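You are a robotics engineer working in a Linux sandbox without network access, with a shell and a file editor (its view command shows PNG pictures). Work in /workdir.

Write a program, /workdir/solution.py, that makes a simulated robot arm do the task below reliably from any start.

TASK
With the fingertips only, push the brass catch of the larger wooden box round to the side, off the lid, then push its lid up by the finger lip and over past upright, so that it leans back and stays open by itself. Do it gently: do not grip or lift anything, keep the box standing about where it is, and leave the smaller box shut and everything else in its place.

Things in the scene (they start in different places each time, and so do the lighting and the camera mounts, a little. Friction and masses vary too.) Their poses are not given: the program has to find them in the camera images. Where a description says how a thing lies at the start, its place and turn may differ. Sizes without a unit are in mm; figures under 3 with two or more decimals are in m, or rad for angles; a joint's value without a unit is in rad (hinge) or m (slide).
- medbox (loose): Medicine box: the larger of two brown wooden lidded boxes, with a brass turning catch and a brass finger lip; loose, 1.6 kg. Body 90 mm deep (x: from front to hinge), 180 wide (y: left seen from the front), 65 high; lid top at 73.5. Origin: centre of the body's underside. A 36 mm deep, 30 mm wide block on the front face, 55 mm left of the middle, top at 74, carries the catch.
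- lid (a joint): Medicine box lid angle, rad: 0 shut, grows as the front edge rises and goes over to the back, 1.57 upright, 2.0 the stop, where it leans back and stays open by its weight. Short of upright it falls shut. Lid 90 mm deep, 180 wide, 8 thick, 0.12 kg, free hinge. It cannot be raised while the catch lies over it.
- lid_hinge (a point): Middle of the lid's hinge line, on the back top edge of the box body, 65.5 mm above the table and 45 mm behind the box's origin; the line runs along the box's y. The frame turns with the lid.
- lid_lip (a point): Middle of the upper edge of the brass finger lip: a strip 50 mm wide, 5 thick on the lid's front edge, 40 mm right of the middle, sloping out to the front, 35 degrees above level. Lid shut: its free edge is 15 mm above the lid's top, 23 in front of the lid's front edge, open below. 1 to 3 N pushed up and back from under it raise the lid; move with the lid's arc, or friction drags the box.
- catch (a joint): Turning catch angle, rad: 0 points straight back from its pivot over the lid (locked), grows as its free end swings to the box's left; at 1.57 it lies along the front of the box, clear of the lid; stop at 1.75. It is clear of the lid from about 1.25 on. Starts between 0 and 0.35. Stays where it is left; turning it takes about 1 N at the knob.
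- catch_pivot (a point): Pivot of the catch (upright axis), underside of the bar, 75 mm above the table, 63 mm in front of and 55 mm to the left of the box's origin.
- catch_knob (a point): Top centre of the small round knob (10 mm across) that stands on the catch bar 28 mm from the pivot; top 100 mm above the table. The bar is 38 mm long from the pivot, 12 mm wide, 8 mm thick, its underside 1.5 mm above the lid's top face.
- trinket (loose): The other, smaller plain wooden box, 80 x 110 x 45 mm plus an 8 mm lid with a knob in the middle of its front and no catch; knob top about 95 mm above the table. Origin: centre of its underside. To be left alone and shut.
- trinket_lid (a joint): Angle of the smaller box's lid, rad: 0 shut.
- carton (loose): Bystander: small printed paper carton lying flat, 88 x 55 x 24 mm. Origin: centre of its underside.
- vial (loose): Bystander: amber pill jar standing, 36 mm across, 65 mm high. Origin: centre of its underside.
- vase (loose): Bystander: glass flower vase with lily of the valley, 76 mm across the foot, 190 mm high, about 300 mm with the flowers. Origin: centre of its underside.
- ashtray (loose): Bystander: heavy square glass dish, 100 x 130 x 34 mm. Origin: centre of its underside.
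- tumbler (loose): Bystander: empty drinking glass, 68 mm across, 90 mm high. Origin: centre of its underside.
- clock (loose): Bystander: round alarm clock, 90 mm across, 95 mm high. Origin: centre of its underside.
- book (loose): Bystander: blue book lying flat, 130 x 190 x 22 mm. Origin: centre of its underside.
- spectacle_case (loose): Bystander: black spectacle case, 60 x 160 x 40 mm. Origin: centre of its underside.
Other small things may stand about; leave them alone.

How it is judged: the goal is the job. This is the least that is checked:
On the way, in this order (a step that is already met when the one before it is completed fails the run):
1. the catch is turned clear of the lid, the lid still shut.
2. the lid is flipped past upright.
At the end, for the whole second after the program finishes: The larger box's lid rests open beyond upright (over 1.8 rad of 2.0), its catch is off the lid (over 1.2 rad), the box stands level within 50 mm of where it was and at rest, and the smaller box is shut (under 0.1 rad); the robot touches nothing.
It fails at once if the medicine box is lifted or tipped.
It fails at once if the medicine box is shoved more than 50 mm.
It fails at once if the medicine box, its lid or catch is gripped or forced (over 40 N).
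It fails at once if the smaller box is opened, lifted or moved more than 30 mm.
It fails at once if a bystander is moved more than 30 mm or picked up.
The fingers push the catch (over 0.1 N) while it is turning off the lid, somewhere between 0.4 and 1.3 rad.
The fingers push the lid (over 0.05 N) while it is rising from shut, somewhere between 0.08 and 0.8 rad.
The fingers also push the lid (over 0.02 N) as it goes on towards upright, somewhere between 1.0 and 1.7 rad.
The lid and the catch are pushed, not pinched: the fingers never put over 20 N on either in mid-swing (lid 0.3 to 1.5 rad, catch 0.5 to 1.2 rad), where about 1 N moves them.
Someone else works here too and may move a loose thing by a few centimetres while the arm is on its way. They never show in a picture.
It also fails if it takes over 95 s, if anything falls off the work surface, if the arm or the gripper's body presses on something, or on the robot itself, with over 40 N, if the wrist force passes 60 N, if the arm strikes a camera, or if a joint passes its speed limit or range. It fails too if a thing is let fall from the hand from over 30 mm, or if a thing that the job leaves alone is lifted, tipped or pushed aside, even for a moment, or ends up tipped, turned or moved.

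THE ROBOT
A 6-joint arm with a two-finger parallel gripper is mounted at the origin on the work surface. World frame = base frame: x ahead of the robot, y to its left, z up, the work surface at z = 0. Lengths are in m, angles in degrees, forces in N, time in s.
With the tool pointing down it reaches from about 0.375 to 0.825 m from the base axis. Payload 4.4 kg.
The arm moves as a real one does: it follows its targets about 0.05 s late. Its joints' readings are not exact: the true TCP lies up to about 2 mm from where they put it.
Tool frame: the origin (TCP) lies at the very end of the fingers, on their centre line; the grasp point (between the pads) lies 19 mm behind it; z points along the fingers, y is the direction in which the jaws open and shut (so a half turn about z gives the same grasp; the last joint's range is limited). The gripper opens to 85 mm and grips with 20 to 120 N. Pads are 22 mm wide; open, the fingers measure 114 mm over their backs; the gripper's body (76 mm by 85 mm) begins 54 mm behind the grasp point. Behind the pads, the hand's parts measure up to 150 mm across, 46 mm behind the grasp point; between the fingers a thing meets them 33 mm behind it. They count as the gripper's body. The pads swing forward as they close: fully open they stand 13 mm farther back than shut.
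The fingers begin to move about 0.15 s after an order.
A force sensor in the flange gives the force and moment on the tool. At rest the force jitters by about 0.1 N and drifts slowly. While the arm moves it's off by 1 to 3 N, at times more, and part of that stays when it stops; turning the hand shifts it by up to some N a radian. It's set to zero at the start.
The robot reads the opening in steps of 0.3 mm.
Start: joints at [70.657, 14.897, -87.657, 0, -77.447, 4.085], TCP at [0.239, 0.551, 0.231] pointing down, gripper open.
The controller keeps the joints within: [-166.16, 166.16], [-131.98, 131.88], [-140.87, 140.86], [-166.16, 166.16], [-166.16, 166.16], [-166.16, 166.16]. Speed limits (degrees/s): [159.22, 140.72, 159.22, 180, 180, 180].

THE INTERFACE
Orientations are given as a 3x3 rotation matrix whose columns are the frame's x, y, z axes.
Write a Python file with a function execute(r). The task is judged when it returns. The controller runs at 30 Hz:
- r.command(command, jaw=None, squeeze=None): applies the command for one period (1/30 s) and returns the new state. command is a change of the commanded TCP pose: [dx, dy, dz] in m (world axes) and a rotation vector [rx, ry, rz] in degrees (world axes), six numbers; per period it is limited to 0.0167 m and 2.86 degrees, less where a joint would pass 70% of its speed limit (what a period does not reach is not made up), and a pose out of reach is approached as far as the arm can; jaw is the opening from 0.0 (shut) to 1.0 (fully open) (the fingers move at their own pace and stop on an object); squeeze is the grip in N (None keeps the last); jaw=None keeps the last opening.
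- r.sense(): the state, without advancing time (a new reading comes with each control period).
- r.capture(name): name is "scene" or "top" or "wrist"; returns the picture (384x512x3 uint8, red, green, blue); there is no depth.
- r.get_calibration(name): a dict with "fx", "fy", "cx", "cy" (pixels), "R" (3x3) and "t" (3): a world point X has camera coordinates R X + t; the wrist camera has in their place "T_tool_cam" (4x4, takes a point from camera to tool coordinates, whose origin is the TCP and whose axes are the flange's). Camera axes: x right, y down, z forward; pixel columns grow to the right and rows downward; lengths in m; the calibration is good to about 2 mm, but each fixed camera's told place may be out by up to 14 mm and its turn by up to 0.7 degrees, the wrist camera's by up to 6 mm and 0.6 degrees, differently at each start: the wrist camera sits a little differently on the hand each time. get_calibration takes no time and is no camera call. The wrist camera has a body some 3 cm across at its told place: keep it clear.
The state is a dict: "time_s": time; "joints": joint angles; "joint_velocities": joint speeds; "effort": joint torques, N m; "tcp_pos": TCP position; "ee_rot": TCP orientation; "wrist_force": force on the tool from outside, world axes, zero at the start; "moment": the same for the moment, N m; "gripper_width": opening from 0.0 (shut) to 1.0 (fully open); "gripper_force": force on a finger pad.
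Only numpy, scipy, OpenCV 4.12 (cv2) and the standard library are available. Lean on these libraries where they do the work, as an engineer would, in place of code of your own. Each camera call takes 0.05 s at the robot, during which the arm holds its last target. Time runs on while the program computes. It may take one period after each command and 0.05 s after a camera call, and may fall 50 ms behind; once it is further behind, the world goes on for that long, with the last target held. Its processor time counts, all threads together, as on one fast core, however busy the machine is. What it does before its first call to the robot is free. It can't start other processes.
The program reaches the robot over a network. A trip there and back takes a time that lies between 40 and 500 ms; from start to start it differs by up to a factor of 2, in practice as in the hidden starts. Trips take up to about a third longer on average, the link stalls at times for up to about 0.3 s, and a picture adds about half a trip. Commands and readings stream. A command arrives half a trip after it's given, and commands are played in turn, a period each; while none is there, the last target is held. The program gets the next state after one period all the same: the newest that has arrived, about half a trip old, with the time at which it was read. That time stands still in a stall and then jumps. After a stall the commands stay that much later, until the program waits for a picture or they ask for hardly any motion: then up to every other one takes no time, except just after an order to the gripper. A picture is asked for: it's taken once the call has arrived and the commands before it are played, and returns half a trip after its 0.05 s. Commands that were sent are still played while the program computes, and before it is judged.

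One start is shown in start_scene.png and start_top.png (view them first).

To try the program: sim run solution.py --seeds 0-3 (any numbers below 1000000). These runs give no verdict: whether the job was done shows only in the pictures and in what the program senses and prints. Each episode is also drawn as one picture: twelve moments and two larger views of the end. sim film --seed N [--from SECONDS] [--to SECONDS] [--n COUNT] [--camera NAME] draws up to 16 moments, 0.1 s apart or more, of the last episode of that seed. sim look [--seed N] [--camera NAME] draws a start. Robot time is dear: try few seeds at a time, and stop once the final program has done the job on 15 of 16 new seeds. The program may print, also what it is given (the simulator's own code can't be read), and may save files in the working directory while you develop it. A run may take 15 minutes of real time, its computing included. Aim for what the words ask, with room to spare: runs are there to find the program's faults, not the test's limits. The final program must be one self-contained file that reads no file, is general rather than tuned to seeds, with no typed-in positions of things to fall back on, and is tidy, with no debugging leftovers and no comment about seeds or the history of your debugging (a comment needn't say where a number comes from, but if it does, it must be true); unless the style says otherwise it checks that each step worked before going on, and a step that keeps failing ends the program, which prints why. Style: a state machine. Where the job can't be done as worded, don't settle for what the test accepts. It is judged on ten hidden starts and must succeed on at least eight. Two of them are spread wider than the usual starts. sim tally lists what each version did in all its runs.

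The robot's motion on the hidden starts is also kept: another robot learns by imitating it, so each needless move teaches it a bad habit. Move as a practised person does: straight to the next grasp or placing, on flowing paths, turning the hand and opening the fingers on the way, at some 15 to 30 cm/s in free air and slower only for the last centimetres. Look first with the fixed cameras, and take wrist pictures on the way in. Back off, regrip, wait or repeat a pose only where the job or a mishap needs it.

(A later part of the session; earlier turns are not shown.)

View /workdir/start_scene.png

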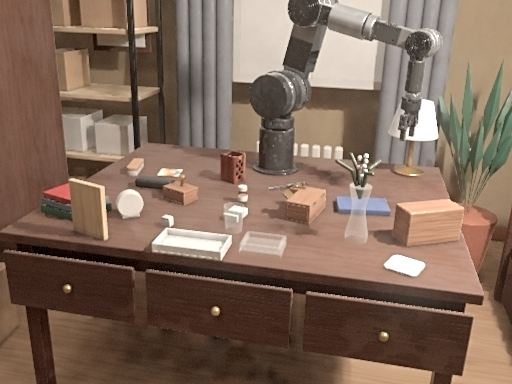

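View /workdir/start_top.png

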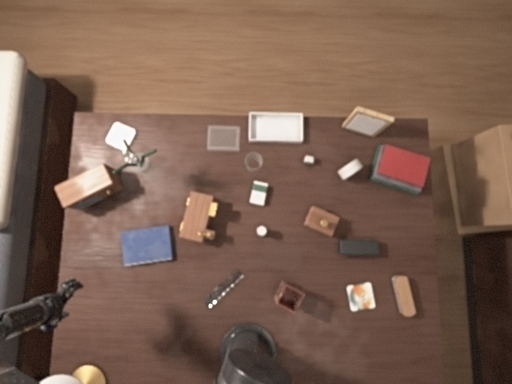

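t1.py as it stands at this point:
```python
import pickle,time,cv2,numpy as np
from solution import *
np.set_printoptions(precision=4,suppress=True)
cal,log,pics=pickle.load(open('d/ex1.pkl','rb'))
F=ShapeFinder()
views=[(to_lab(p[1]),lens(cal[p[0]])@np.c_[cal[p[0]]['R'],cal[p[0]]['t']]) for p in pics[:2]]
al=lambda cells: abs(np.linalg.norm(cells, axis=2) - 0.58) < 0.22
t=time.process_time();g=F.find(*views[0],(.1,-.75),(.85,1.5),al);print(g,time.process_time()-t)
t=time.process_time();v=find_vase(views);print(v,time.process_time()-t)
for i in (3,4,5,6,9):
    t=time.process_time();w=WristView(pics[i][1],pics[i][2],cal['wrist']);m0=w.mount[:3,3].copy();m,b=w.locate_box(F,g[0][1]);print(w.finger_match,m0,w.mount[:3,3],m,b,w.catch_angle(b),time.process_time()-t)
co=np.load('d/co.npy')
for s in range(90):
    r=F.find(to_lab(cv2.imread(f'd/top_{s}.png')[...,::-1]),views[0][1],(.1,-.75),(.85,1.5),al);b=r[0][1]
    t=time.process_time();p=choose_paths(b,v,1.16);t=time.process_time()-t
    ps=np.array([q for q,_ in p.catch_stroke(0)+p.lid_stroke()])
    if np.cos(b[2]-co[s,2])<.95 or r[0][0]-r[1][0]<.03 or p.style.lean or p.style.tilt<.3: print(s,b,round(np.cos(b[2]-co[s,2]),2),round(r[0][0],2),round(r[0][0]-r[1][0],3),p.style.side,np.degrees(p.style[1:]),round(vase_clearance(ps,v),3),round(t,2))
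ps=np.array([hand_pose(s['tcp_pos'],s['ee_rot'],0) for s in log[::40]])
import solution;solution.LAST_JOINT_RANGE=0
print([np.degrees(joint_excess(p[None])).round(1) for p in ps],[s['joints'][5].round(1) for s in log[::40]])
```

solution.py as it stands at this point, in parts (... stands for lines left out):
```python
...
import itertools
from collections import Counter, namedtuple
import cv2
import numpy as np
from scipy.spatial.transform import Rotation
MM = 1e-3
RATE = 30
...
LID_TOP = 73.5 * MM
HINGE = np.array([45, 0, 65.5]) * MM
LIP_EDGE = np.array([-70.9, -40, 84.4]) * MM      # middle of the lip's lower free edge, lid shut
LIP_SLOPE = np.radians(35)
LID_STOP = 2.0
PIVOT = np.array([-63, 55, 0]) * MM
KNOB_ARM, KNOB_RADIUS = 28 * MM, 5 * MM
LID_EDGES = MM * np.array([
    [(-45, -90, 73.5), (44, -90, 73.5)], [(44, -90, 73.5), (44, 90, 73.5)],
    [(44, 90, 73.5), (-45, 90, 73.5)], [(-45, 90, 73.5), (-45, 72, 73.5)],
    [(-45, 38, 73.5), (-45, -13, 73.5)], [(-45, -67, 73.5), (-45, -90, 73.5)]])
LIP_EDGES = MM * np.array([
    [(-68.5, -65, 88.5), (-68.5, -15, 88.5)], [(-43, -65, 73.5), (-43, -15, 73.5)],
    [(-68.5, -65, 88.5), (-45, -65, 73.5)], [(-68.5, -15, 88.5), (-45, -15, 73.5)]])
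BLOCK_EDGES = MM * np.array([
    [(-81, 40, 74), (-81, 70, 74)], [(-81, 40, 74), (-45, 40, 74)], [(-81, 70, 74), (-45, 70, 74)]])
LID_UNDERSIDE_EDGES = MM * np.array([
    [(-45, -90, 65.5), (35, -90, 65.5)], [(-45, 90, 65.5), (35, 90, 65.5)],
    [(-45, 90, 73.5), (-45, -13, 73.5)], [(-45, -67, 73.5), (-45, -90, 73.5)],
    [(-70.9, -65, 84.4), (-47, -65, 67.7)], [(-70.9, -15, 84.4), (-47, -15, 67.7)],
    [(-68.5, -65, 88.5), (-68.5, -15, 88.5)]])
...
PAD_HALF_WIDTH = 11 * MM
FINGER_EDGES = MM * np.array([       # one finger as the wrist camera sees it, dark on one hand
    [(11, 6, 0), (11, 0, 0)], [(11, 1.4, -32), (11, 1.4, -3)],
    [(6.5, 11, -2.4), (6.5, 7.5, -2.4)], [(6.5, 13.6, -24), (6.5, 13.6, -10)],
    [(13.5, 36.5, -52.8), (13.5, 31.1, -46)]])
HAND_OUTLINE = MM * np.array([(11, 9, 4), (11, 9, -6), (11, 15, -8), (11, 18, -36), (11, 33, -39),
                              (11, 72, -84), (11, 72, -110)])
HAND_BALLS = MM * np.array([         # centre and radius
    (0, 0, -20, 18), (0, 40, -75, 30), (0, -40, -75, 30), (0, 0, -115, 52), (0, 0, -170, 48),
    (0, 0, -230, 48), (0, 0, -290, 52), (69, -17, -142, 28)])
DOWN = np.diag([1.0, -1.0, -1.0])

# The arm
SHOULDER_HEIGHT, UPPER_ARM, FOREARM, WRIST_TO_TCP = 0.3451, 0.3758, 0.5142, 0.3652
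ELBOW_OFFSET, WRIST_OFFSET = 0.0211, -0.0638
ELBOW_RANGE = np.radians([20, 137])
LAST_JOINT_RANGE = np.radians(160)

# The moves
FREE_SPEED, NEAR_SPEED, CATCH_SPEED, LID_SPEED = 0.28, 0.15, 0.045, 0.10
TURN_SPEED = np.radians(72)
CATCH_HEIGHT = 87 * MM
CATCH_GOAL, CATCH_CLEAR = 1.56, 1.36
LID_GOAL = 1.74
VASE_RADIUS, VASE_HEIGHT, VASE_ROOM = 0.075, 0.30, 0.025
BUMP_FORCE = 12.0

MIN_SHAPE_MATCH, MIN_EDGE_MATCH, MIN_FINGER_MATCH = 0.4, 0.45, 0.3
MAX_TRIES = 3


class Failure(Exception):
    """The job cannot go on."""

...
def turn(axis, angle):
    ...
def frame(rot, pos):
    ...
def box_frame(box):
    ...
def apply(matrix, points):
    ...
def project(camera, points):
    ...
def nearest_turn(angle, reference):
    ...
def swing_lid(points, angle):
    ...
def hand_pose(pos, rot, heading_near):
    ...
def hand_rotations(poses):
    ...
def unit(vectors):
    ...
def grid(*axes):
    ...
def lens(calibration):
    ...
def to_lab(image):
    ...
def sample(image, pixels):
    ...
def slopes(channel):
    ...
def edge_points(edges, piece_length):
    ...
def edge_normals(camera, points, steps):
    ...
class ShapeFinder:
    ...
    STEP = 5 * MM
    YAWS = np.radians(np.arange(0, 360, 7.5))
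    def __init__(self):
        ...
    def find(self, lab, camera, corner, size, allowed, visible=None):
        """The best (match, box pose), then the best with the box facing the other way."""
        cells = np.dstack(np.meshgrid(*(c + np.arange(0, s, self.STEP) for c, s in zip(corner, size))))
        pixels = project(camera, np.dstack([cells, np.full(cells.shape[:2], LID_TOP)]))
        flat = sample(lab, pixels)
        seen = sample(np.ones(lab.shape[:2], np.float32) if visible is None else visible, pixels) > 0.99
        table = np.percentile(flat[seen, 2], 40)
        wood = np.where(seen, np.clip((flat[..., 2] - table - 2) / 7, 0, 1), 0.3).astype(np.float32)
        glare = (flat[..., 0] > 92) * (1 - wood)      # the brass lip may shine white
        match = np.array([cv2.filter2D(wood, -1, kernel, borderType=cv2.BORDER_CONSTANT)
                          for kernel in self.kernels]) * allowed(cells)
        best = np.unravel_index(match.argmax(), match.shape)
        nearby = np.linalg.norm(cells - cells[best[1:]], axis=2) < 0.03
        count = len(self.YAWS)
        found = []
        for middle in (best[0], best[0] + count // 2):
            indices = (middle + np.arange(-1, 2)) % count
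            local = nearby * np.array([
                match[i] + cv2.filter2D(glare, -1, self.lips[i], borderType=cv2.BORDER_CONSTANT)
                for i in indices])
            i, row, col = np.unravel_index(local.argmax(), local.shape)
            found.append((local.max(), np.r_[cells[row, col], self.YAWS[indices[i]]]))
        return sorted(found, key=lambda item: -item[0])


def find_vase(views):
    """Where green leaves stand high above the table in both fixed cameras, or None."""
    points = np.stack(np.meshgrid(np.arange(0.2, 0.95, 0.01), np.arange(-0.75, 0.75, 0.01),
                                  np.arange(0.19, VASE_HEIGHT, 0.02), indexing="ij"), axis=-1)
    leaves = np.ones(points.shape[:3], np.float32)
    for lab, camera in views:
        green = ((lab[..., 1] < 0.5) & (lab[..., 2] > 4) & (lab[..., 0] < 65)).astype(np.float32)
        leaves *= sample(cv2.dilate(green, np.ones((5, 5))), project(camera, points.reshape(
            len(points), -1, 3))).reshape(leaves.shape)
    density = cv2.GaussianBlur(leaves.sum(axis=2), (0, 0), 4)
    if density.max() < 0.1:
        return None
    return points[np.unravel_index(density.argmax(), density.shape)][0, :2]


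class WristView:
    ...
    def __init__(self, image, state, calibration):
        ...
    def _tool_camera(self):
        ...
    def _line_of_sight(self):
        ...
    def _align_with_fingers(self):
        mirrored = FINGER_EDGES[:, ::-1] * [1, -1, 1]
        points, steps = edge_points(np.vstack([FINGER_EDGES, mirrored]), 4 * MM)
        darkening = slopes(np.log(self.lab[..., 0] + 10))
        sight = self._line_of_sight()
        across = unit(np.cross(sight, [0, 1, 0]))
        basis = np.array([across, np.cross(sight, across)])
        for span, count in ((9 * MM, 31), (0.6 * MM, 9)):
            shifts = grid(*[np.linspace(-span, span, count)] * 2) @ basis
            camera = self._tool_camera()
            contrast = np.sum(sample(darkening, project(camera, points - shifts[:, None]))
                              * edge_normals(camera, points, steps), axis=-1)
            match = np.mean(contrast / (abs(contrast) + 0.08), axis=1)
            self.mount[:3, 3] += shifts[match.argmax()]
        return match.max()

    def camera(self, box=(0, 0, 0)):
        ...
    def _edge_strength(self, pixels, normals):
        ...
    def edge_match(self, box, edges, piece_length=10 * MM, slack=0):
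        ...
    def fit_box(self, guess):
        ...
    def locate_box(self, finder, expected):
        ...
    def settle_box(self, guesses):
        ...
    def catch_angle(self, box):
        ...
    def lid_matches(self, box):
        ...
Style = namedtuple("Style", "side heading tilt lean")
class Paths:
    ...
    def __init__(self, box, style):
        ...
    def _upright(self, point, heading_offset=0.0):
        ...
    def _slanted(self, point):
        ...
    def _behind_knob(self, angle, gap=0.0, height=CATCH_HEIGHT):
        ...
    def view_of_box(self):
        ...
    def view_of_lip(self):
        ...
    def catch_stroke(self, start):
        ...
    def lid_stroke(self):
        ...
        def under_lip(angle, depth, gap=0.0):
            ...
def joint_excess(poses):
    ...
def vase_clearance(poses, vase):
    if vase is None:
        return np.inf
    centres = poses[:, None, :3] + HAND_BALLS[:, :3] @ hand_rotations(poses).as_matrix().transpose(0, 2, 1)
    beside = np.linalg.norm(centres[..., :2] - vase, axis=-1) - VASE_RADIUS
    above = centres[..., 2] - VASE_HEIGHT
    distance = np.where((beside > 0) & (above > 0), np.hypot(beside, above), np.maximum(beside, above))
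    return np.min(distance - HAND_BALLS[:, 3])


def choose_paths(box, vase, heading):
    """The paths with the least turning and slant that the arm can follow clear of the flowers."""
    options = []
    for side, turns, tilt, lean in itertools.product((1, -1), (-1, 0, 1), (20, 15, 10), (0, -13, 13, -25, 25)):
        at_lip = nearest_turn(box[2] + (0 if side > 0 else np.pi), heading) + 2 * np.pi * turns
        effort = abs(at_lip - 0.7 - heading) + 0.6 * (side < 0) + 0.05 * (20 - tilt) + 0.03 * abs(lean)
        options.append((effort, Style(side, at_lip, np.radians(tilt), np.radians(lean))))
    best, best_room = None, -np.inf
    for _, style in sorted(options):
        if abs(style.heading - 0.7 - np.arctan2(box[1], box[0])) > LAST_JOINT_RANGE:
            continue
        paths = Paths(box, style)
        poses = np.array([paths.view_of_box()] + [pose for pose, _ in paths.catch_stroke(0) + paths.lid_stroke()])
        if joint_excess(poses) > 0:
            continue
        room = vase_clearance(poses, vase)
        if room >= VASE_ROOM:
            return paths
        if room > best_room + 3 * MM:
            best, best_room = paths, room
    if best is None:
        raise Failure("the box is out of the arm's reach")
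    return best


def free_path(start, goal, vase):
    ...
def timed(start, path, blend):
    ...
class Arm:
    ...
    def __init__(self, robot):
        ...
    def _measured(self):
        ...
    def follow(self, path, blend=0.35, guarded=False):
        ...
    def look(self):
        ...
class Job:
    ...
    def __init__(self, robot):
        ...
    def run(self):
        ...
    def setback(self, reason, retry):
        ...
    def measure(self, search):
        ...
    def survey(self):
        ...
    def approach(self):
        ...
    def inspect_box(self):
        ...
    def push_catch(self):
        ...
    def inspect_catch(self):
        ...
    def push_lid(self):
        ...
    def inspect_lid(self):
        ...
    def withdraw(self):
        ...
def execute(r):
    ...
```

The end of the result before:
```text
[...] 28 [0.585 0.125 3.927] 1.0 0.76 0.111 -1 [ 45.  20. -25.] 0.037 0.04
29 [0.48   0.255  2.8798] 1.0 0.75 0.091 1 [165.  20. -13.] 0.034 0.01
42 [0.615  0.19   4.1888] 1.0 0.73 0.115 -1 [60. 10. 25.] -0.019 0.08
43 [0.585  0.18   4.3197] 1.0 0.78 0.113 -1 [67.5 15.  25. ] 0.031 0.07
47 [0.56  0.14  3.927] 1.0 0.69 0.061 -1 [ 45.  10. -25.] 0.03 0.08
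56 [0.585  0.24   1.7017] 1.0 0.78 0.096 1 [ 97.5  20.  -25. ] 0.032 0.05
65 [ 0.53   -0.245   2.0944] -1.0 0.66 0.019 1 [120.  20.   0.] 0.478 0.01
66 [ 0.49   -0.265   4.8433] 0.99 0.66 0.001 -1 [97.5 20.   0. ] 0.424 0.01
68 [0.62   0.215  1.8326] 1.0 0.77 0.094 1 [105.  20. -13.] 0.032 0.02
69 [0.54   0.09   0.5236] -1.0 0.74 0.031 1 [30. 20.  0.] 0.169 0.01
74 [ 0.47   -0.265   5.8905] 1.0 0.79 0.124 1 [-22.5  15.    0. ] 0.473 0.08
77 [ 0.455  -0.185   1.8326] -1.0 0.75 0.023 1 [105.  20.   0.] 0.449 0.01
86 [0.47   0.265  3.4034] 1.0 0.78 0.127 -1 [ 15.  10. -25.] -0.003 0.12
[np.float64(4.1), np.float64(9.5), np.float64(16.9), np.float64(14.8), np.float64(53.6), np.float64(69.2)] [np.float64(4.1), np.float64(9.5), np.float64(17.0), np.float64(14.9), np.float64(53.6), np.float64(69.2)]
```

```bash
cd /workdir; sed -i 's/darkening = slopes(np.log/darkening = -slopes(np.log/; s/glare = (flat\[..., 0\] > 92) \* (1 - wood)     /glare = (flat[..., 0] > 92) * (1.5 - wood)   /' solution.py; python3 t1.py | cut -c1-170
cat > ov.py <<'E'
import pickle,sys,glob,cv2,numpy as np
from solution import *
np.set_printoptions(precision=4,suppress=True,linewidth=160)
F=ShapeFinder()
def draw(im,cam,E,col):
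    for p in project(cam,edge_points(E,.012)[0]): cv2.circle(im,tuple(np.int32((p+.5)*S)),1,col,-1)
S=1.3 if len(sys.argv)<6 else 1
rows=[]
for f in sys.argv[1:]:
    cal,log,pics=pickle.load(open(f,'rb'));c=cal['top'];row=[]
    b=F.find(to_lab(pics[0][1]),lens(c)@np.c_[c['R'],c['t']],(.1,-.75),(.85,1.5),lambda cells: abs(np.linalg.norm(cells, axis=2) - 0.58) < 0.22)[0][1]
    W=[p for p in pics if p[0]=='wrist'];print(f,b)
    for i,p in enumerate(W):
        w=WristView(p[1],p[2],cal['wrist']);im=cv2.resize(p[1][...,::-1],None,fx=S,fy=S,interpolation=cv2.INTER_CUBIC)
        if i<len(W)-1 or len(W)<3:
            m,b=w.locate_box(F,b) if i==0 else w.settle_box([b]);a=w.catch_angle(b)
            print('  ',b,round(m,2),round(w.finger_match,2),round(a,2),(w.mount[:3,3]-np.array(cal['wrist']['T_tool_cam'])[:3,3])*1000,np.round(w.lid_matches(b),2))
            draw(im,w.camera(b),np.vstack([LID_EDGES,LIP_EDGES,BLOCK_EDGES]),(255,0,0))
            cv2.circle(im,tuple(np.int32((project(w.camera(b),PIVOT+[KNOB_ARM*np.cos(a),KNOB_ARM*np.sin(a),.1])+.5)*S)),2,(0,0,255),-1)
        else:
            print('   lid',np.round(w.lid_matches(b),2),round(w.finger_match,2));draw(im,w.camera(b),swing_lid(LID_UNDERSIDE_EDGES,2.),(255,0,0))
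        draw(im,w._tool_camera(),np.vstack([FINGER_EDGES,FINGER_EDGES*[1,-1,1]]),(0,255,0))
        row.append(im)
    row=(row[:2]+row[-1:]+[row[0]*0]*3)[:3];rows.append(np.hstack(row))
cv2.imwrite('d/m.png',np.vstack(rows))
E
cat solution.py rec.txt > dev.py
```

```text
[(np.float32(0.74536717), array([0.525 , 0.175 , 1.4399])), (np.float32(0.643766), array([0.52  , 0.16  , 4.4506]))] 0.316864966
[0.69 0.4 ] 0.012897866999999952
0.6568080858355746 [ 0.0734 -0.0194 -0.14  ] [ 0.0738 -0.0195 -0.1409] 0.762338744269477 [0.5165 0.1746 1.5099] 0.32499999999999996 0.1859583330000001
0.7088696042527207 [ 0.0733 -0.0194 -0.1401] [ 0.0723 -0.0191 -0.1378] 0.7839740117390951 [0.5172 0.1738 1.5139] 1.5499999999999996 0.18832909399999997
0.7264750564653467 [ 0.0733 -0.0192 -0.1401] [ 0.0737 -0.0193 -0.141 ] 0.7576037320223722 [0.5161 0.1715 1.5099] -0.1 0.17785095000000006
0.8075353633011192 [ 0.0734 -0.0194 -0.14  ] [ 0.074  -0.0196 -0.1414] 0.4675821221393088 [0.527  0.15   4.8933] 0.34999999999999987 0.17702772799999966
0.45600432721513795 [ 0.0735 -0.0197 -0.1399] [ 0.0729 -0.0195 -0.1386] 0.7747096626126037 [0.5163 0.1736 1.5059] 1.2999999999999996 0.1769389659999998
2 [0.57   0.295  0.3927] 1.0 0.77 0.113 1 [22.5 20.  13. ] 0.014 0.21
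6 [0.53   0.255  3.7961] 1.0 0.75 0.094 -1 [37.5 10.  25. ] -0.001 0.21
12 [ 0.495  -0.095   6.1523] 1.0 0.82 0.145 1 [-7.5 20.  13. ] 0.323 0.03
27 [ 0.625  -0.085   1.7017] -0.99 0.73 0.037 1 [97.5 20.   0. ] 0.304 0.0
28 [0.585 0.125 3.927] 1.0 0.76 0.111 -1 [ 45.  20. -25.] 0.037 0.03
29 [0.48   0.255  2.8798] 1.0 0.75 0.091 1 [165.  20. -13.] 0.034 0.01
42 [0.615  0.19   4.1888] 1.0 0.73 0.115 -1 [60. 10. 25.] -0.019 0.05
43 [0.585  0.18   4.3197] 1.0 0.78 0.113 -1 [67.5 15.  25. ] 0.031 0.05
47 [0.56  0.14  3.927] 1.0 0.69 0.061 -1 [ 45.  10. -25.] 0.03 0.05
56 [0.585  0.24   1.7017] 1.0 0.79 0.106 1 [ 97.5  20.  -25. ] 0.032 0.03
65 [ 0.535  -0.25    2.0944] -1.0 0.68 0.033 1 [120.  20.   0.] 0.482 0.0
66 [ 0.485  -0.25    1.5708] -1.0 0.67 0.011 1 [90. 20.  0.] 0.496 0.0
68 [0.62   0.215  1.8326] 1.0 0.77 0.094 1 [105.  20. -13.] 0.032 0.01
69 [0.54   0.09   0.5236] -1.0 0.77 0.058 1 [30. 20.  0.] 0.169 0.0
74 [ 0.47   -0.265   5.8905] 1.0 0.79 0.124 1 [-22.5  15.    0. ] 0.473 0.07
77 [ 0.46   -0.19    1.7017] -0.99 0.77 0.047 1 [97.5 20.   0. ] 0.45 0.0
86 [0.47   0.265  3.4034] 1.0 0.78 0.127 -1 [ 15.  10. -25.] -0.003 0.1
[np.float64(4.1), np.float64(9.5), np.float64(16.9), np.float64(14.8), np.float64(53.6), np.float64(69.2)] [np.float64(4.1), np.float64(9.5), np.float64(17.0), np.float64
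```

```bash
cd /workdir; python3 - <<'E'
s=open('solution.py').read()
a=s.index("    beside = np.linalg.norm(centres");b=s.index("def choose_paths")
s=s[:a]+'''    flowers = np.c_[np.tile(vase, (len(VASE_BALLS), 1)), VASE_BALLS[:, 0]]
    distance = np.linalg.norm(centres[:, :, None] - flowers, axis=-1)
    return np.min(distance - HAND_BALLS[:, 3:] - VASE_BALLS[:, 1])


'''+s[b:]
s=s.replace("VASE_RADIUS, VASE_HEIGHT, VASE_ROOM = 0.075, 0.30, 0.025","VASE_BALLS = MM * np.array([(40, 42), (110, 38), (180, 38), (265, 75)])      # height and radius\nVASE_ROOM = 25 * MM")
s=s.replace("np.arange(0.19, VASE_HEIGHT, 0.02)","np.arange(0.19, 0.3, 0.02)").replace("(69, -17, -142, 28)","(69, -17, -142, 24)").replace("0.4, 0.45, 0.3","0.4, 0.55, 0.3")
open('solution.py','w').write(s)
E
cat solution.py rec.txt > dev.py; sim run dev.py --seeds 0-1; python3 ov.py $(ls d/r_*.pkl | tail -2)
```

View /workdir/d/m.png

```text
seed 0: ran (21.9 s, 0.48 s of it while the program computed)
  peaks (forces smoothed over 0.04 s; joint_speed as a share of its limit): {'wrist_N': 3.11, 'joint_speed': 0.47}
  printed:
    box near [0.525 0.175 1.44 ], flowers near [0.69 0.4 ]
    box at [0.5173 0.1747 1.5099], edge match 0.76, finger match 0.65, catch at 0.22
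    box at [0.5118 0.175  1.5199], edge match 0.74, finger match 0.30
    trying again: the wrist camera does not show the box
    box at [0.5164 0.1759 1.5199], edge match 0.75, finger match 0.58, catch at 1.42
    box at [0.5119 0.1747 1.5159], edge match 0.74, finger match 0.29
    trying again: the wrist camera does not show the box
    box at [0.5162 0.1762 1.5199], edge match 0.75, finger match 0.57, catch at 1.40
    box at [0.512  0.1747 1.5159], edge match 0.74, finger match 0.28
    stopped: the wrist camera does not show the box (3 tries)
    d/r_1799220357225.pkl
seed 1: ran (16.48 s, 0.39 s of it while the program computed)
  peaks (forces smoothed over 0.04 s; joint_speed as a share of its limit): {'wrist_N': 3.6, 'joint_speed': 0.37}
  printed:
    box near [ 0.54  -0.22   3.403], flowers near [0.63 0.41]
    box at [ 0.556  -0.2428  3.4694], edge match 0.68, finger match 0.54, catch at -0.00
    box at [ 0.5557 -0.2377  3.4903], edge match 0.58, finger match 0.40, catch at 1.57
    lid match: open 0.74, shut 0.49
    done: the catch is aside and the lid stands open
    d/r_1799220343817.pkl
seed 0 drawn, picture: /workdir/pics/film_3_0.png
seed 1 drawn, picture: /workdir/pics/film_3_1.png
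2 run
d/r_1799220343817.pkl [ 0.54   -0.22    3.4034]
   [ 0.556  -0.2428  3.4694] 0.68 0.54 -0.0 [3.7396 3.4927 0.0279] [0.12 0.7 ]
   [ 0.555  -0.2387  3.4774] 0.53 0.4 1.57 [3.4934 3.8768 0.968 ] [0.   0.56]
   lid [0.75 0.48] 0.31
d/r_1799220357225.pkl [0.525  0.175  1.4399]
   [0.5173 0.1747 1.5099] 0.76 0.65 0.22 [ 4.6024 -2.6602  1.1095] [0.15 0.78]
   [0.5118 0.175  1.5199] 0.74 0.3 1.45 [ 6.0532 -2.8481  0.0959] [0.21 0.77]
   [0.5165 0.176  1.5199] 0.74 0.58 1.42 [ 5.2004 -2.9997 -0.235 ] [0.2  0.77]
   [0.512  0.1745 1.5159] 0.74 0.29 1.45 [ 5.9184 -2.6966  0.0228] [0.21 0.77]
   [0.5157 0.176  1.5199] 0.75 0.57 1.4 [ 4.7976 -2.8734  0.6715] [0.19 0.77]
   lid [0.14 0.69] 0.28
```

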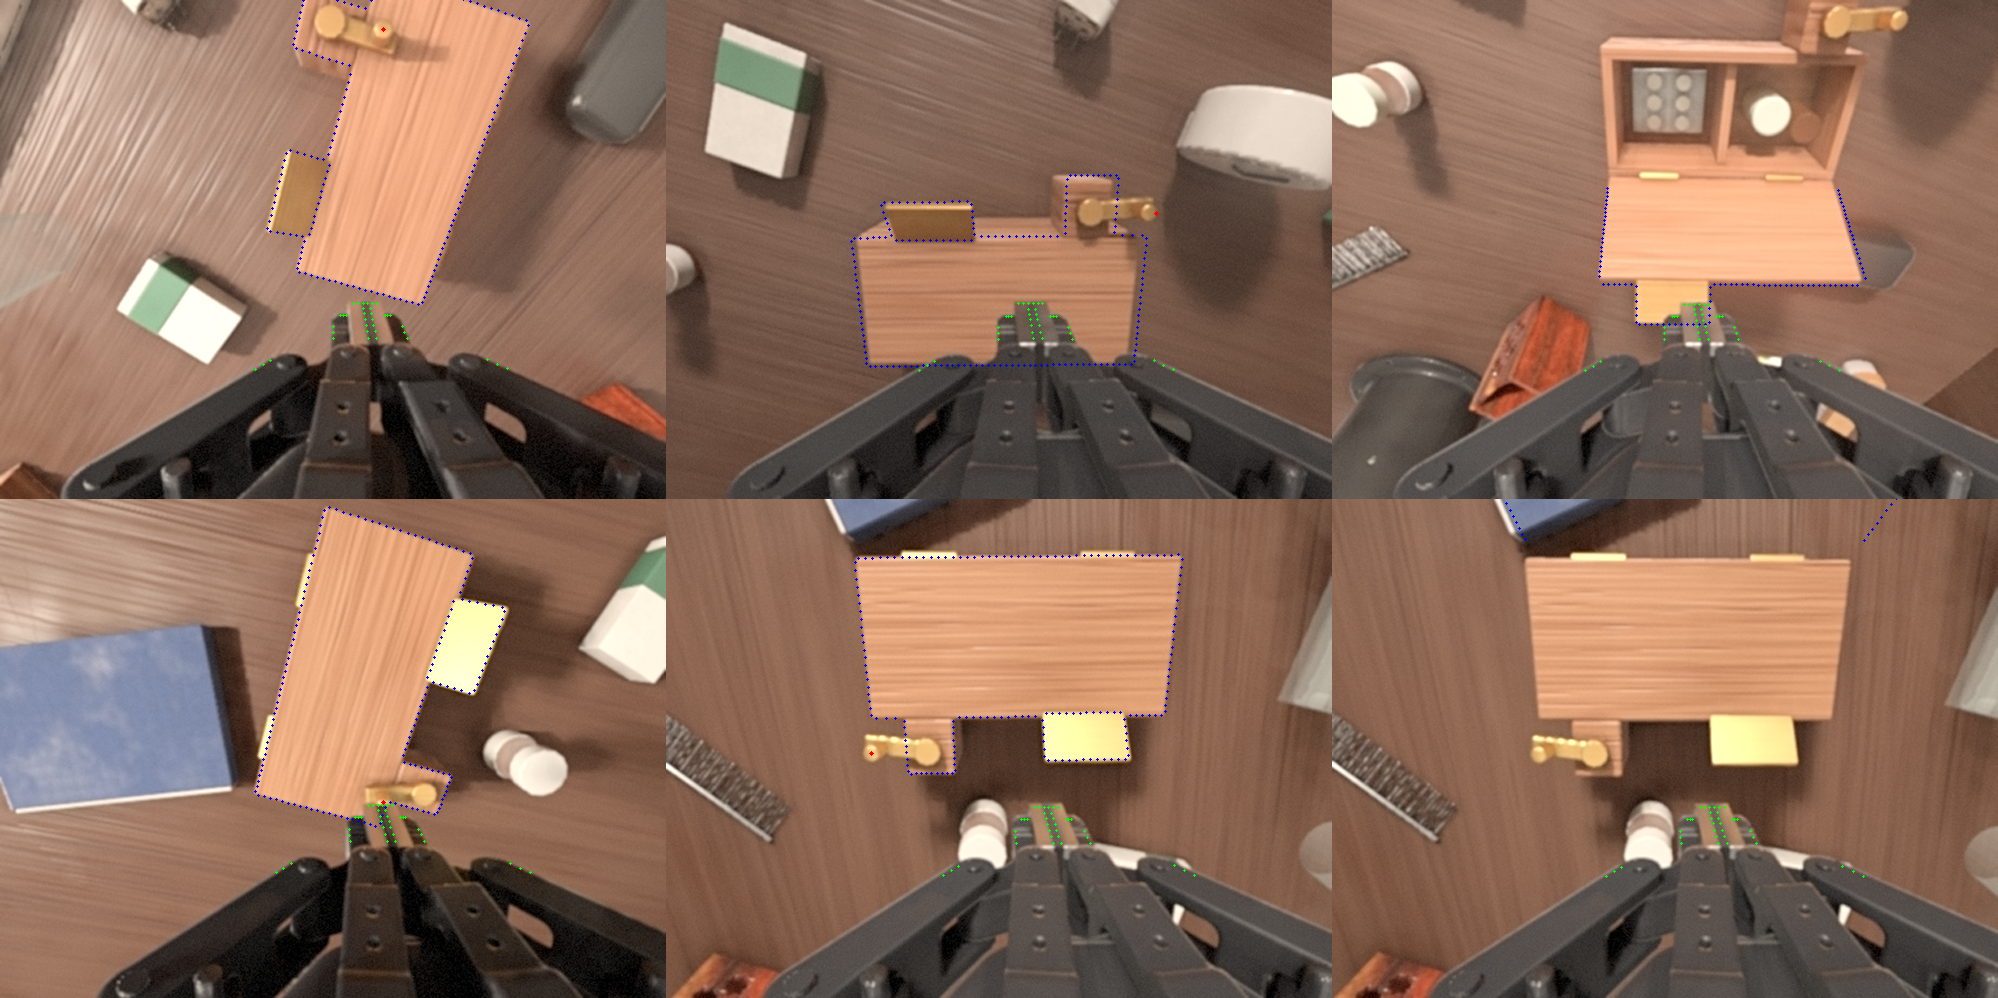

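```bash
cd /workdir; cat > an.py <<'E'
import pickle,sys,numpy as np
np.set_printoptions(precision=2,suppress=True,linewidth=170)
for f in sys.argv[1:]:
    cal,log,pics=pickle.load(open(f,'rb'));print(f,cal['wrist']['fx'],cal['wrist']['cx'],cal['wrist']['cy'],np.array(cal['wrist']['T_tool_cam'])[:3].ravel()*1000)
    C=pics[0][2]['tcp_pos']+np.cumsum([c[:3] for c,_ in log],0)
    for n,im,s,k in pics[2:]:
        print('pic',k,round(log[k-1][1]['time_s'],2),round(s['time_s'],2),(s['tcp_pos']-C[k-1])*1000,s['joint_velocities'])
        for j in range(k,min(k+4,len(log))): print('     ',round(log[j][1]['time_s'],2),(log[j][1]['tcp_pos']-C[k-1])*1000)
E
python3 an.py d/r_*.pkl
cat > ba2.py <<'E'
import pickle,glob
from solution import *
from scipy.optimize import least_squares
np.set_printoptions(precision=2,suppress=True,linewidth=170)
cal,log,pics=pickle.load(open('d/ex1.pkl','rb'));V=[pics[i] for i in (3,4,5,9)]
c2,_,p2=pickle.load(open('d/r_1799220357225.pkl','rb'));V+=p2[2:6]
print(np.array(c2['wrist']['T_tool_cam'])-cal['wrist']['T_tool_cam'])
E=np.vstack([LID_EDGES,LIP_EDGES,BLOCK_EDGES]);pts,st=edge_points(E,.012);obs=[]
for v in V:
    w=WristView(v[1],v[2],cal['wrist']);m,b=w.settle_box([np.array([.515,.174,1.51])]);cam=w.camera(b);u=project(cam,pts);n=edge_normals(cam,pts,st)
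    o=np.arange(-2,2.01,.1);S=w._edge_strength(u+o[:,None,None]*n,n);k=S.argmax(0);ok=(S.max(0)>.6)&(k>0)&(k<40)
    obs.append((w.hand,u+np.repeat(o[k],3)[:,None]*n,n,np.repeat(ok,3)));print(b*1000,m,w.mount[:3,3]*1000)
K=lens(cal['wrist']);T0=np.array(cal['wrist']['T_tool_cam'])
def res(x):
    T=frame(Rotation.from_rotvec(x[7:10]).as_matrix()@T0[:3,:3],T0[:3,3]+x[4:7]);B=box_frame(x[[0,1,3]]);B[2,3]=x[2];out=[]
    for H,u,n,ok in obs:
        q=project((np.linalg.inv(H@T)@B)[:3],pts);q=q*(1+x[10]+x[11]*(q**2).sum(1,keepdims=True));out.append((((q*K[0,0]+K[:2,2])-u)*n).sum(1)*ok)
    return out
for pf in (1e4,30):
  x=least_squares(lambda x:np.r_[np.ravel(res(x)),x[2]/.002,x[10:]*pf],np.r_[.515,.174,0,1.51,np.zeros(8)],loss='soft_l1',f_scale=.5).x;print(x*1000,[r[r!=0].std().round(2) for r in res(x)])
E
python3 ba2.py
```

```text
d/r_1799220343817.pkl 280.4768803788589 256.2710576754143 193.7292147215058 [  -1.12 -963.44 -267.92   69.06 1000.     -1.16   -0.04  -16.84   -0.27 -267.92  963.44 -142.11]
pic 102 4.67 5.3 [-1.03  0.42 -0.7 ] [-0.03 -0.43 -0.    0.02 -0.08  0.03]
      5.4 [-0.91  0.4  -0.31]
      5.43 [-0.88  0.39 -0.23]
      5.48 [-0.59  0.31  0.08]
      5.52 [-0.32  0.25  0.35]
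pic 214 9.12 9.76 [-2.01  0.32 -1.29] [-0.04  2.81 -0.01  0.03  0.01  0.02]
      9.88 [-2.59  0.52 -3.21]
      9.89 [-2.62  0.51 -3.28]
      9.95 [-2.6   0.52 -3.26]
      9.98 [-2.56  0.51 -3.22]
pic 349 14.35 15.0 [ 2.61 -1.27  3.44] [ 0.01  0.75 -0.69  0.02  0.03  0.  ]
d/r_1799220357225.pkl 280.4768803788589 256.2710576754143 193.7292147215058 [  -1.12 -963.44 -267.92   69.06 1000.     -1.16   -0.04  -16.84   -0.27 -267.92  963.44 -142.11]
pic 67 3.62 4.33 [ 0.01 -0.37  0.85] [ 0.04  0.01 -0.07 -0.04  0.04 -0.02]
      4.47 [ 0.05 -0.34  0.87]
      4.51 [ 0.06 -0.33  0.86]
      4.54 [ 0.05 -0.33  0.84]
      4.58 [ 0.07 -0.34  0.85]
pic 166 7.73 8.43 [3.08 1.1  2.79] [-0.05 -0.06 -0.06 -0.04  0.06  0.  ]
      8.47 [2.87 1.01 2.6 ]
      8.51 [2.54 0.94 2.32]
      8.54 [2.11 0.83 1.95]
      8.57 [1.76 0.74 1.65]
pic 213 9.99 10.72 [-0.07  0.09  0.83] [ 0.48  0.    0.04 -0.02 -0.01  0.14]
      10.84 [-0.19  0.44  0.82]
      10.88 [-0.21  0.52  0.83]
      10.91 [-0.23  0.55  0.82]
      10.94 [-0.23  0.58  0.83]
pic 301 13.75 14.45 [2.71 1.47 2.4 ] [-0.04 -0.02 -0.73  0.   -0.05 -0.08]
      14.47 [2.58 1.42 2.26]
      14.49 [2.3  1.35 2.03]
      14.55 [1.52 1.14 1.36]
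      14.57 [1.2  1.05 1.07]
pic 348 16.02 16.71 [ 0.39 -0.2   1.53] [ 0.52 -0.    0.02  0.02  0.08  0.13]
      16.81 [0.26 0.09 1.5 ]
      16.83 [0.24 0.14 1.49]
      16.87 [0.22 0.21 1.5 ]
      16.89 [0.23 0.25 1.53]
pic 436 19.68 20.4 [2.86 1.24 2.51] [ 0.04  0.07 -0.72  0.02  0.   -0.05]
[[-0. -0.  0.  0.]
 [ 0. -0.  0.  0.]
 [-0.  0.  0.  0.]
 [ 0.  0.  0.  0.]]
[ 516.5  174.6 1510. ] 0.7622682783338759 [  73.81  -19.5  -140.94]
[ 517.3  173.7 1510. ] 0.7858555316925049 [  72.26  -19.06 -137.83]
[ 516.1  171.3 1510. ] 0.7571556784889915 [  73.67  -19.35 -141.02]
[ 516.2  173.6 1510. ] 0.7743827664122289 [  72.92  -19.48 -138.59]
[ 517.1  174.7 1510. ] 0.7620197002704326 [  73.67  -19.5  -141.  ]
[ 511.7  175.  1524. ] 0.7406527201334635 [  75.12  -19.68 -142.01]
[ 516.3  175.9 1520. ] 0.7475606478177584 [  74.26  -19.83 -142.34]
[ 512.   174.7 1516. ] 0.7413877381218804 [  74.98  -19.53 -142.09]
[ 514.97  171.32    2.32 1498.31    1.46   -3.3    -1.72  -14.98    4.42   13.34    0.01   -0.  ] [np.float64(1.04), np.float64(1.49), np.float64(0.99), np.float64(1.05), np.float64(1.12), np.float64(1.01), np.float64(1.21), np.float64(1.02)]
[ 515.01  171.4     1.65 1494.89    3.33   -2.94   -8.33  -13.43    4.81   16.25   35.37   -5.93] [np.float64(0.94), np.float64(1.38), np.float64(0.79), np.float64(0.96), np.float64(1.21), np.float64(1.02), np.float64(1.16), np.float64(1.04)]
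```

```bash
cd /workdir; cat > tr.py <<'E'
import pickle,sys,re,numpy as np,cv2
from solution import *
np.set_printoptions(precision=1,suppress=True,linewidth=170)
f=sys.argv[1];yaw=float(sys.argv[2]);B=np.array([float(sys.argv[3]),float(sys.argv[4]),0])
cal,log,pics=pickle.load(open(f,'rb'));R=turn('z',yaw)
C=np.array([0,0,0])+pics[0][2]['tcp_pos']+np.cumsum([c[:3] for c,_ in log],0)
ks=[p[3] for p in pics[2:]]
for a,b in list(zip(ks[:-1],ks[1:]))[:2]:
    st=[s for _,s in log[a:b]];t=np.array([s['time_s'] for s in st]);P=np.array([s['tcp_pos'] for s in st]);tc=t[0]+np.arange(b-a)/30
    cm=lambda d:np.column_stack([np.interp(t-d,tc,c) for c in C[a:b].T])
    d=min(np.arange(0,1.2,.01),key=lambda d:abs(cm(d)-P).sum());print('delay',d)
    for i in range(int(d*30),b-a,3): print(round(t[i],2),(cm(d)[i]-B)@R*1000,(P[i]-cm(d)[i])@R*1000,(st[i]['wrist_force']-st[0]['wrist_force'])@R)
E
python3 tr.py d/r_1799220343817.pkl 3.47 .556 -.2428;python3 tr.py d/r_1799220357225.pkl 1.5 .515 .172 | head -32; sim film --seed 1 --from 9.8 --to 15 --n 16 --camera wrist
```

```text
delay 0.47000000000000003
5.88 [-10.4 -73.5 165. ] [-0.6  0.   1.2] [ 0.7 -0.3 -0.4]
5.98 [-10.9 -70.8 163.6] [-1.4 -1.5  3.8] [ 1.4 -1.5 -0.3]
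6.08 [-12.6 -60.6 158.5] [-3.  -1.6  8.2] [-0.7 -0.5  1.1]
6.18 [-14.9 -47.6 151.9] [-3.4  0.8  6.9] [-0.1 -0.2  0.2]
6.28 [-17.2 -34.4 145.3] [-1.9  1.4  1.9] [ 0.1 -0.6 -0.9]
6.38 [-19.3 -22.2 139.2] [-0.7  0.8 -1.2] [ 0.6 -0.9 -0.7]
6.46 [-21.2 -11.2 133.6] [-0.4  0.6 -1.6] [-0.2 -0.3 -0.9]
6.58 [-24.    5.4 125.3] [-0.8  0.8 -0.3] [ 0.2 -0.6  0.3]
6.68 [-26.1  17.6 118.6] [-1.3  1.4  0.2] [ 0.8  0.2 -0.1]
6.78 [-27.5  25.2 111.3] [-1.5  2.2 -0.9] [-0.2 -0.1 -0. ]
6.87 [-28.   27.6 104.9] [-1.2  1.7 -1.9] [-0.8 -0.6 -0.6]
6.97 [-28.4  29.1  97.1] [-3.2  2.2  1.5] [-0.6 -0.4  0.6]
7.08 [-28.9  31.3  89.7] [-3.5  1.7  4.5] [-0.3  0.1  0.5]
7.18 [-29.8  34.8  87.2] [ 0.5 -1.1  0.9] [ 0.6 -0.9 -1. ]
7.27 [-30.3  38.3  87. ] [ 2.6 -2.2 -2.5] [ 0.3  0.1 -0.5]
7.37 [-30.   42.7  87. ] [ 1.8 -1.3 -3.3] [ 3.9 -1.5  1.4]
7.48 [-29.1  47.8  87. ] [ 0.8 -0.3 -2.9] [ 1.6 -1.2 -1.4]
7.58 [-28.9  52.2  87. ] [ 0.8 -0.1 -2.3] [ 0.5 -0.6 -1.6]
7.65 [-29.   55.2  87. ] [ 0.7 -0.1 -1.9] [ 0.9  0.7 -1.6]
7.78 [-30.1  61.1  87. ] [ 0.6  0.1 -1.7] [ 0.4  0.8 -0.4]
7.88 [-31.5  65.   87. ] [ 0.5  0.1 -1.8] [-0.4  0.3 -0.3]
7.98 [-33.7  69.3  87. ] [ 0.6  0.1 -1.9] [-0.1  1.   1.1]
8.07 [-35.8  72.3  87. ] [ 0.6  0.1 -2. ] [ 0.5 -0.3  0.2]
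8.18 [-39.4  76.1  87. ] [ 0.7  0.2 -2.1] [-0.1  1.9 -0. ]
8.28 [-42.8  78.9  87. ] [ 0.7  0.4 -2.1] [0.4 1.9 0.7]
8.38 [-45.5  80.6  87. ] [ 0.8  1.  -2.4] [-0.2  2.9  1.4]
8.48 [-46.2  81.3  88.4] [ 0.9  0.8 -3.9] [-2.   4.1 -0.4]
8.57 [-44.9  81.2  92.1] [ 1.5 -0.7 -6.4] [-1.6  4.1 -1.5]
8.67 [-42.4  80.9  99.1] [ 0.8 -0.5 -5.8] [-1.3  4.  -1.4]
8.78 [-39.3  80.3 107.9] [-1.5  2.   1.1] [-2.3  4.2 -0.6]
8.88 [-37.   76.9 114.6] [-2.4  4.3  5.2] [-2.   5.1  0.2]
8.98 [-34.5  66.1 122. ] [0.8 5.8 3.9] [-1.8  5.3 -0.7]
9.05 [-33.   57.4 126.4] [2.4 4.5 2.3] [-2.8  5.  -0.8]
delay 0.45
10.31 [-25.  10. 150.] [ 0.4 -0.4 -1.4] [-0.8  0.6 -0.3]
10.41 [-26.4   8.9 148.9] [ 0.6 -1.7  0.1] [0.3 1.4 0.1]
10.52 [-32.8   3.7 143.6] [ 1.2 -1.2  5.1] [0.5 1.4 0.4]
10.62 [-42.2  -3.9 135.8] [-0.7 -1.3  7.1] [-1.1  0.8  0.4]
10.71 [-51.1 -11.1 128.3] [-2.3 -2.6  4.1] [-1.   0.9  1.2]
10.82 [-61.8 -19.7 119.5] [-1.3 -3.9 -0.5] [-1.  -0.9 -0.1]
10.92 [-71.6 -27.6 111.4] [-0.3 -4.4 -1.9] [-1.5 -0.1  0.1]
11.02 [-81.4 -35.5 103.3] [-0.3 -4.3 -1.2] [-1.4  0.2  0.5]
11.12 [-89.6 -42.6  95.1] [-2.2 -4.  -1.5] [-2.3  0.2  0.9]
11.22 [-92.2 -46.2  86.9] [-5.1 -4.  -5.9] [-3.9  0.1  0.5]
11.31 [-89.9 -46.7  79.4] [-2.3 -4.8 -6.9] [-2.2 -0.3  0.8]
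11.42 [-86.  -46.7  70.5] [-0.8 -4.5 -3.2] [-2.5  0.1 -0. ]
11.5 [-82.9 -46.6  63.6] [-0.2 -3.1  1.9] [-2.   0.3  0.6]
11.62 [-78.9 -46.5  55.3] [-1.4 -0.6  5.9] [-1.3  0.1  0.4]
11.72 [-76.4 -46.5  52.4] [-1.2  0.   4.7] [-1.8  0.7  0.2]
11.82 [-74.7 -46.4  53.3] [-0.4 -0.2  2. ] [-1.7  0.4  0.2]
11.92 [-73.8 -46.4  56.4] [-0.3 -0.3 -1.5] [-1.7  0.4 -0. ]
12.02 [-73.2 -46.4  60.9] [-1.4  0.2 -3.5] [-3.   1.3 -0.6]
12.1 [-72.6 -46.4  65. ] [-1.1  0.  -2.4] [-2.3  0.1 -0.8]
12.21 [-71.6 -46.4  70.8] [-1.4  0.2 -0.2] [-2.5 -0.2 -0.2]
12.32 [-70.3 -46.3  77.1] [-1.4  0.2  1.1] [-2.1  0.6 -0.6]
12.42 [-68.6 -46.3  83.5] [-1.2  0.   1. ] [-2.2  0.9  0.4]
12.52 [-66.4 -46.3  90.4] [-0.8 -0.   0.4] [-3.8 -0.1  1.6]
12.62 [-63.7 -46.2  97.8] [-0.6 -0.1  0. ] [-4.3  0.1  0.8]
12.72 [-60.2 -46.1 105.8] [-0.4 -0.2 -0.1] [-1.5  0.7  0. ]
12.82 [-55.9 -46.1 114.1] [-0.3 -0.2  0. ] [-2.9  0.3 -0.6]
12.92 [-50.7 -46.  122.5] [-0.4 -0.2  0.5] [-2.8  0.3 -0.1]
12.99 [-46.3 -45.9 128.5] [-0.6 -0.1  0.9] [-2.6  1.4 -0.1]
13.12 [-38.  -45.7 137.7] [-0.8 -0.   1.2] [-2.6 -0.4 -0.1]
13.22 [-30.4 -45.5 144.2] [-0.7 -0.1  1. ] [-3.6  0.1  1.4]
13.32 [-22.3 -45.4 150. ] [-0.5 -0.2  0.9] [-3.7 -0.9  0.9]
13.41 [-14.4 -45.2 154.6] [-0.3 -0.3  0.9] [-2.6  0.2  0.6]
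13.49 [ -6.9 -45.1 158.1] [ 0.3 -0.5  1. ] [-2.5  0.   1.3]
13.6 [  3.3 -44.9 161.8] [ 1.4 -1.1  1.5] [-2.5  1.   0.3]
13.72 [ 14.6 -44.6 164.6] [ 1.1 -1.   1.3] [-2.1 -0.5 -0.1]
13.82 [ 24.4 -44.4 166. ] [ 0.6 -0.7  1.2] [-3.2  0.6 -0.1]
13.91 [ 33.6 -44.2 166.5] [ 0.3 -0.6  1. ] [-2.3  0.2  0.3]
14.02 [ 44.4 -44.  166. ] [ 0.  -0.4  1. ] [-2.6  0.5  0.4]
14.12 [ 53.8 -43.8 165.1] [ 0.4 -0.5  0.7] [-2.5  0.4 -0. ]
14.22 [ 58.9 -43.3 168.6] [ 2.3 -1.1 -1.2] [-1.5 -0.  -0.8]
14.32 [ 57.4 -42.4 179.8] [ 4.9 -2.  -4.3] [-0.7 -0.4 -1. ]
delay 0.5
4.97 [-18.   46.7 164.9] [ 0.7 -0.4  0.7] [-0.5  0.3  0.4]
5.08 [-18.1  45.7 161.6] [ 2.3 -2.2  1.8] [-1.3 -0.   1. ]
5.17 [-18.7  43.  152.6] [ 4.9 -3.8  4.1] [-1.5  0.9  1.6]
5.25 [-19.3  39.5 141.1] [ 6.1 -4.6  5. ] [-1.4  0.2  1.2]
5.37 [-20.3  34.8 124.7] [ 6.2 -4.8  4.2] [ 0.5 -0.1  1.5]
5.47 [-21.   32.8 113.1] [ 5.5 -4.3  1.9] [0.9 0.2 0.9]
5.58 [-21.7  33.5 103.7] [ 3.1 -1.7 -0.9] [0.6 0.1 0.4]
5.67 [-22.2  34.6  96.5] [ 1.7 -0.2 -0.5] [ 0.3 -0.7  1.2]
5.78 [-23.1  36.6  89.7] [ 1.1 -0.1  0.9] [ 0.6 -0.1  1.1]
5.86 [-24.3  39.2  87.4] [ 0.5  0.5 -0.6] [ 0.8 -0.7  0.6]
5.96 [-25.8  43.2  87. ] [-0.7  1.7 -2.9] [ 0.4 -0.3  0.4]
6.07 [-26.5  47.9  87. ] [-2.1  1.2 -2.4] [1.7 0.  0.6]
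6.17 [-26.7  52.3  87. ] [-3.  -0.2 -1. ] [ 3.1 -0.3 -0.5]
6.28 [-27.5  57.1  87. ] [-2.9 -0.7 -0.3] [ 5.3  1.3 -0.3]
6.36 [-28.5  60.7  87. ] [-2.8 -0.6 -0.4] [4.7 1.5 0.9]
6.48 [-30.7  65.4  87. ] [-2.9 -0.5 -0.5] [5.9 3.4 1.9]
6.56 [-32.7  68.6  87. ] [-2.6 -0.3 -0.6] [4.2 4.6 1.1]
6.68 [-36.1  72.5  87. ] [-1.5  0.1 -0.5] [3.8 2.8 0.5]
6.78 [-39.5  75.5  87. ] [-0.4  0.5 -0.4] [ 4.1  4.4 -0.3]
6.88 [-42.8  77.7  87. ] [-0.3  0.8 -0.4] [ 5.   6.3 -0.2]
6.97 [-44.3  78.6  87.4] [-0.4  0.6 -0.3] [ 3.5  6.6 -0.5]
7.08 [-43.3  78.7  90.9] [-1.4  0.5 -2.3] [ 4.   4.6 -0.3]
7.18 [-41.   78.4  97.6] [-4.6  4.  -4.8] [ 2.9  6.4 -0.2]
7.25 [-39.   78.2 103.2] [-3.9  3.  -3.5] [ 2.3  6.1 -1.3]
7.37 [-37.   76.5 111.7] [-0.8 -0.4  1.1] [3.  6.1 0.7]
7.48 [-39.9  68.8 118.5] [ 3.  -1.2  4.9] [3.9 6.7 0.2]
7.57 [-45.6  58.1 123.5] [ 3.9 -2.5  7.4] [3.4 6.3 0.4]
7.64 [-50.7  48.9 127.5] [ 3.3 -3.3  7.6] [3.  6.2 0.4]
delay 0.52
8.97 [-79.1  -2.9 150. ] [ 0.4 -0.3  0.4] [ 0.2 -0.1 -0.5]
9.07 [-79.   -2.7 150. ] [ 0.2 -0.3  0.3] [-0.2 -0.2 -0.4]
picture: /workdir/pics/part_0_1.png
```

View /workdir/pics/part_0_1.png

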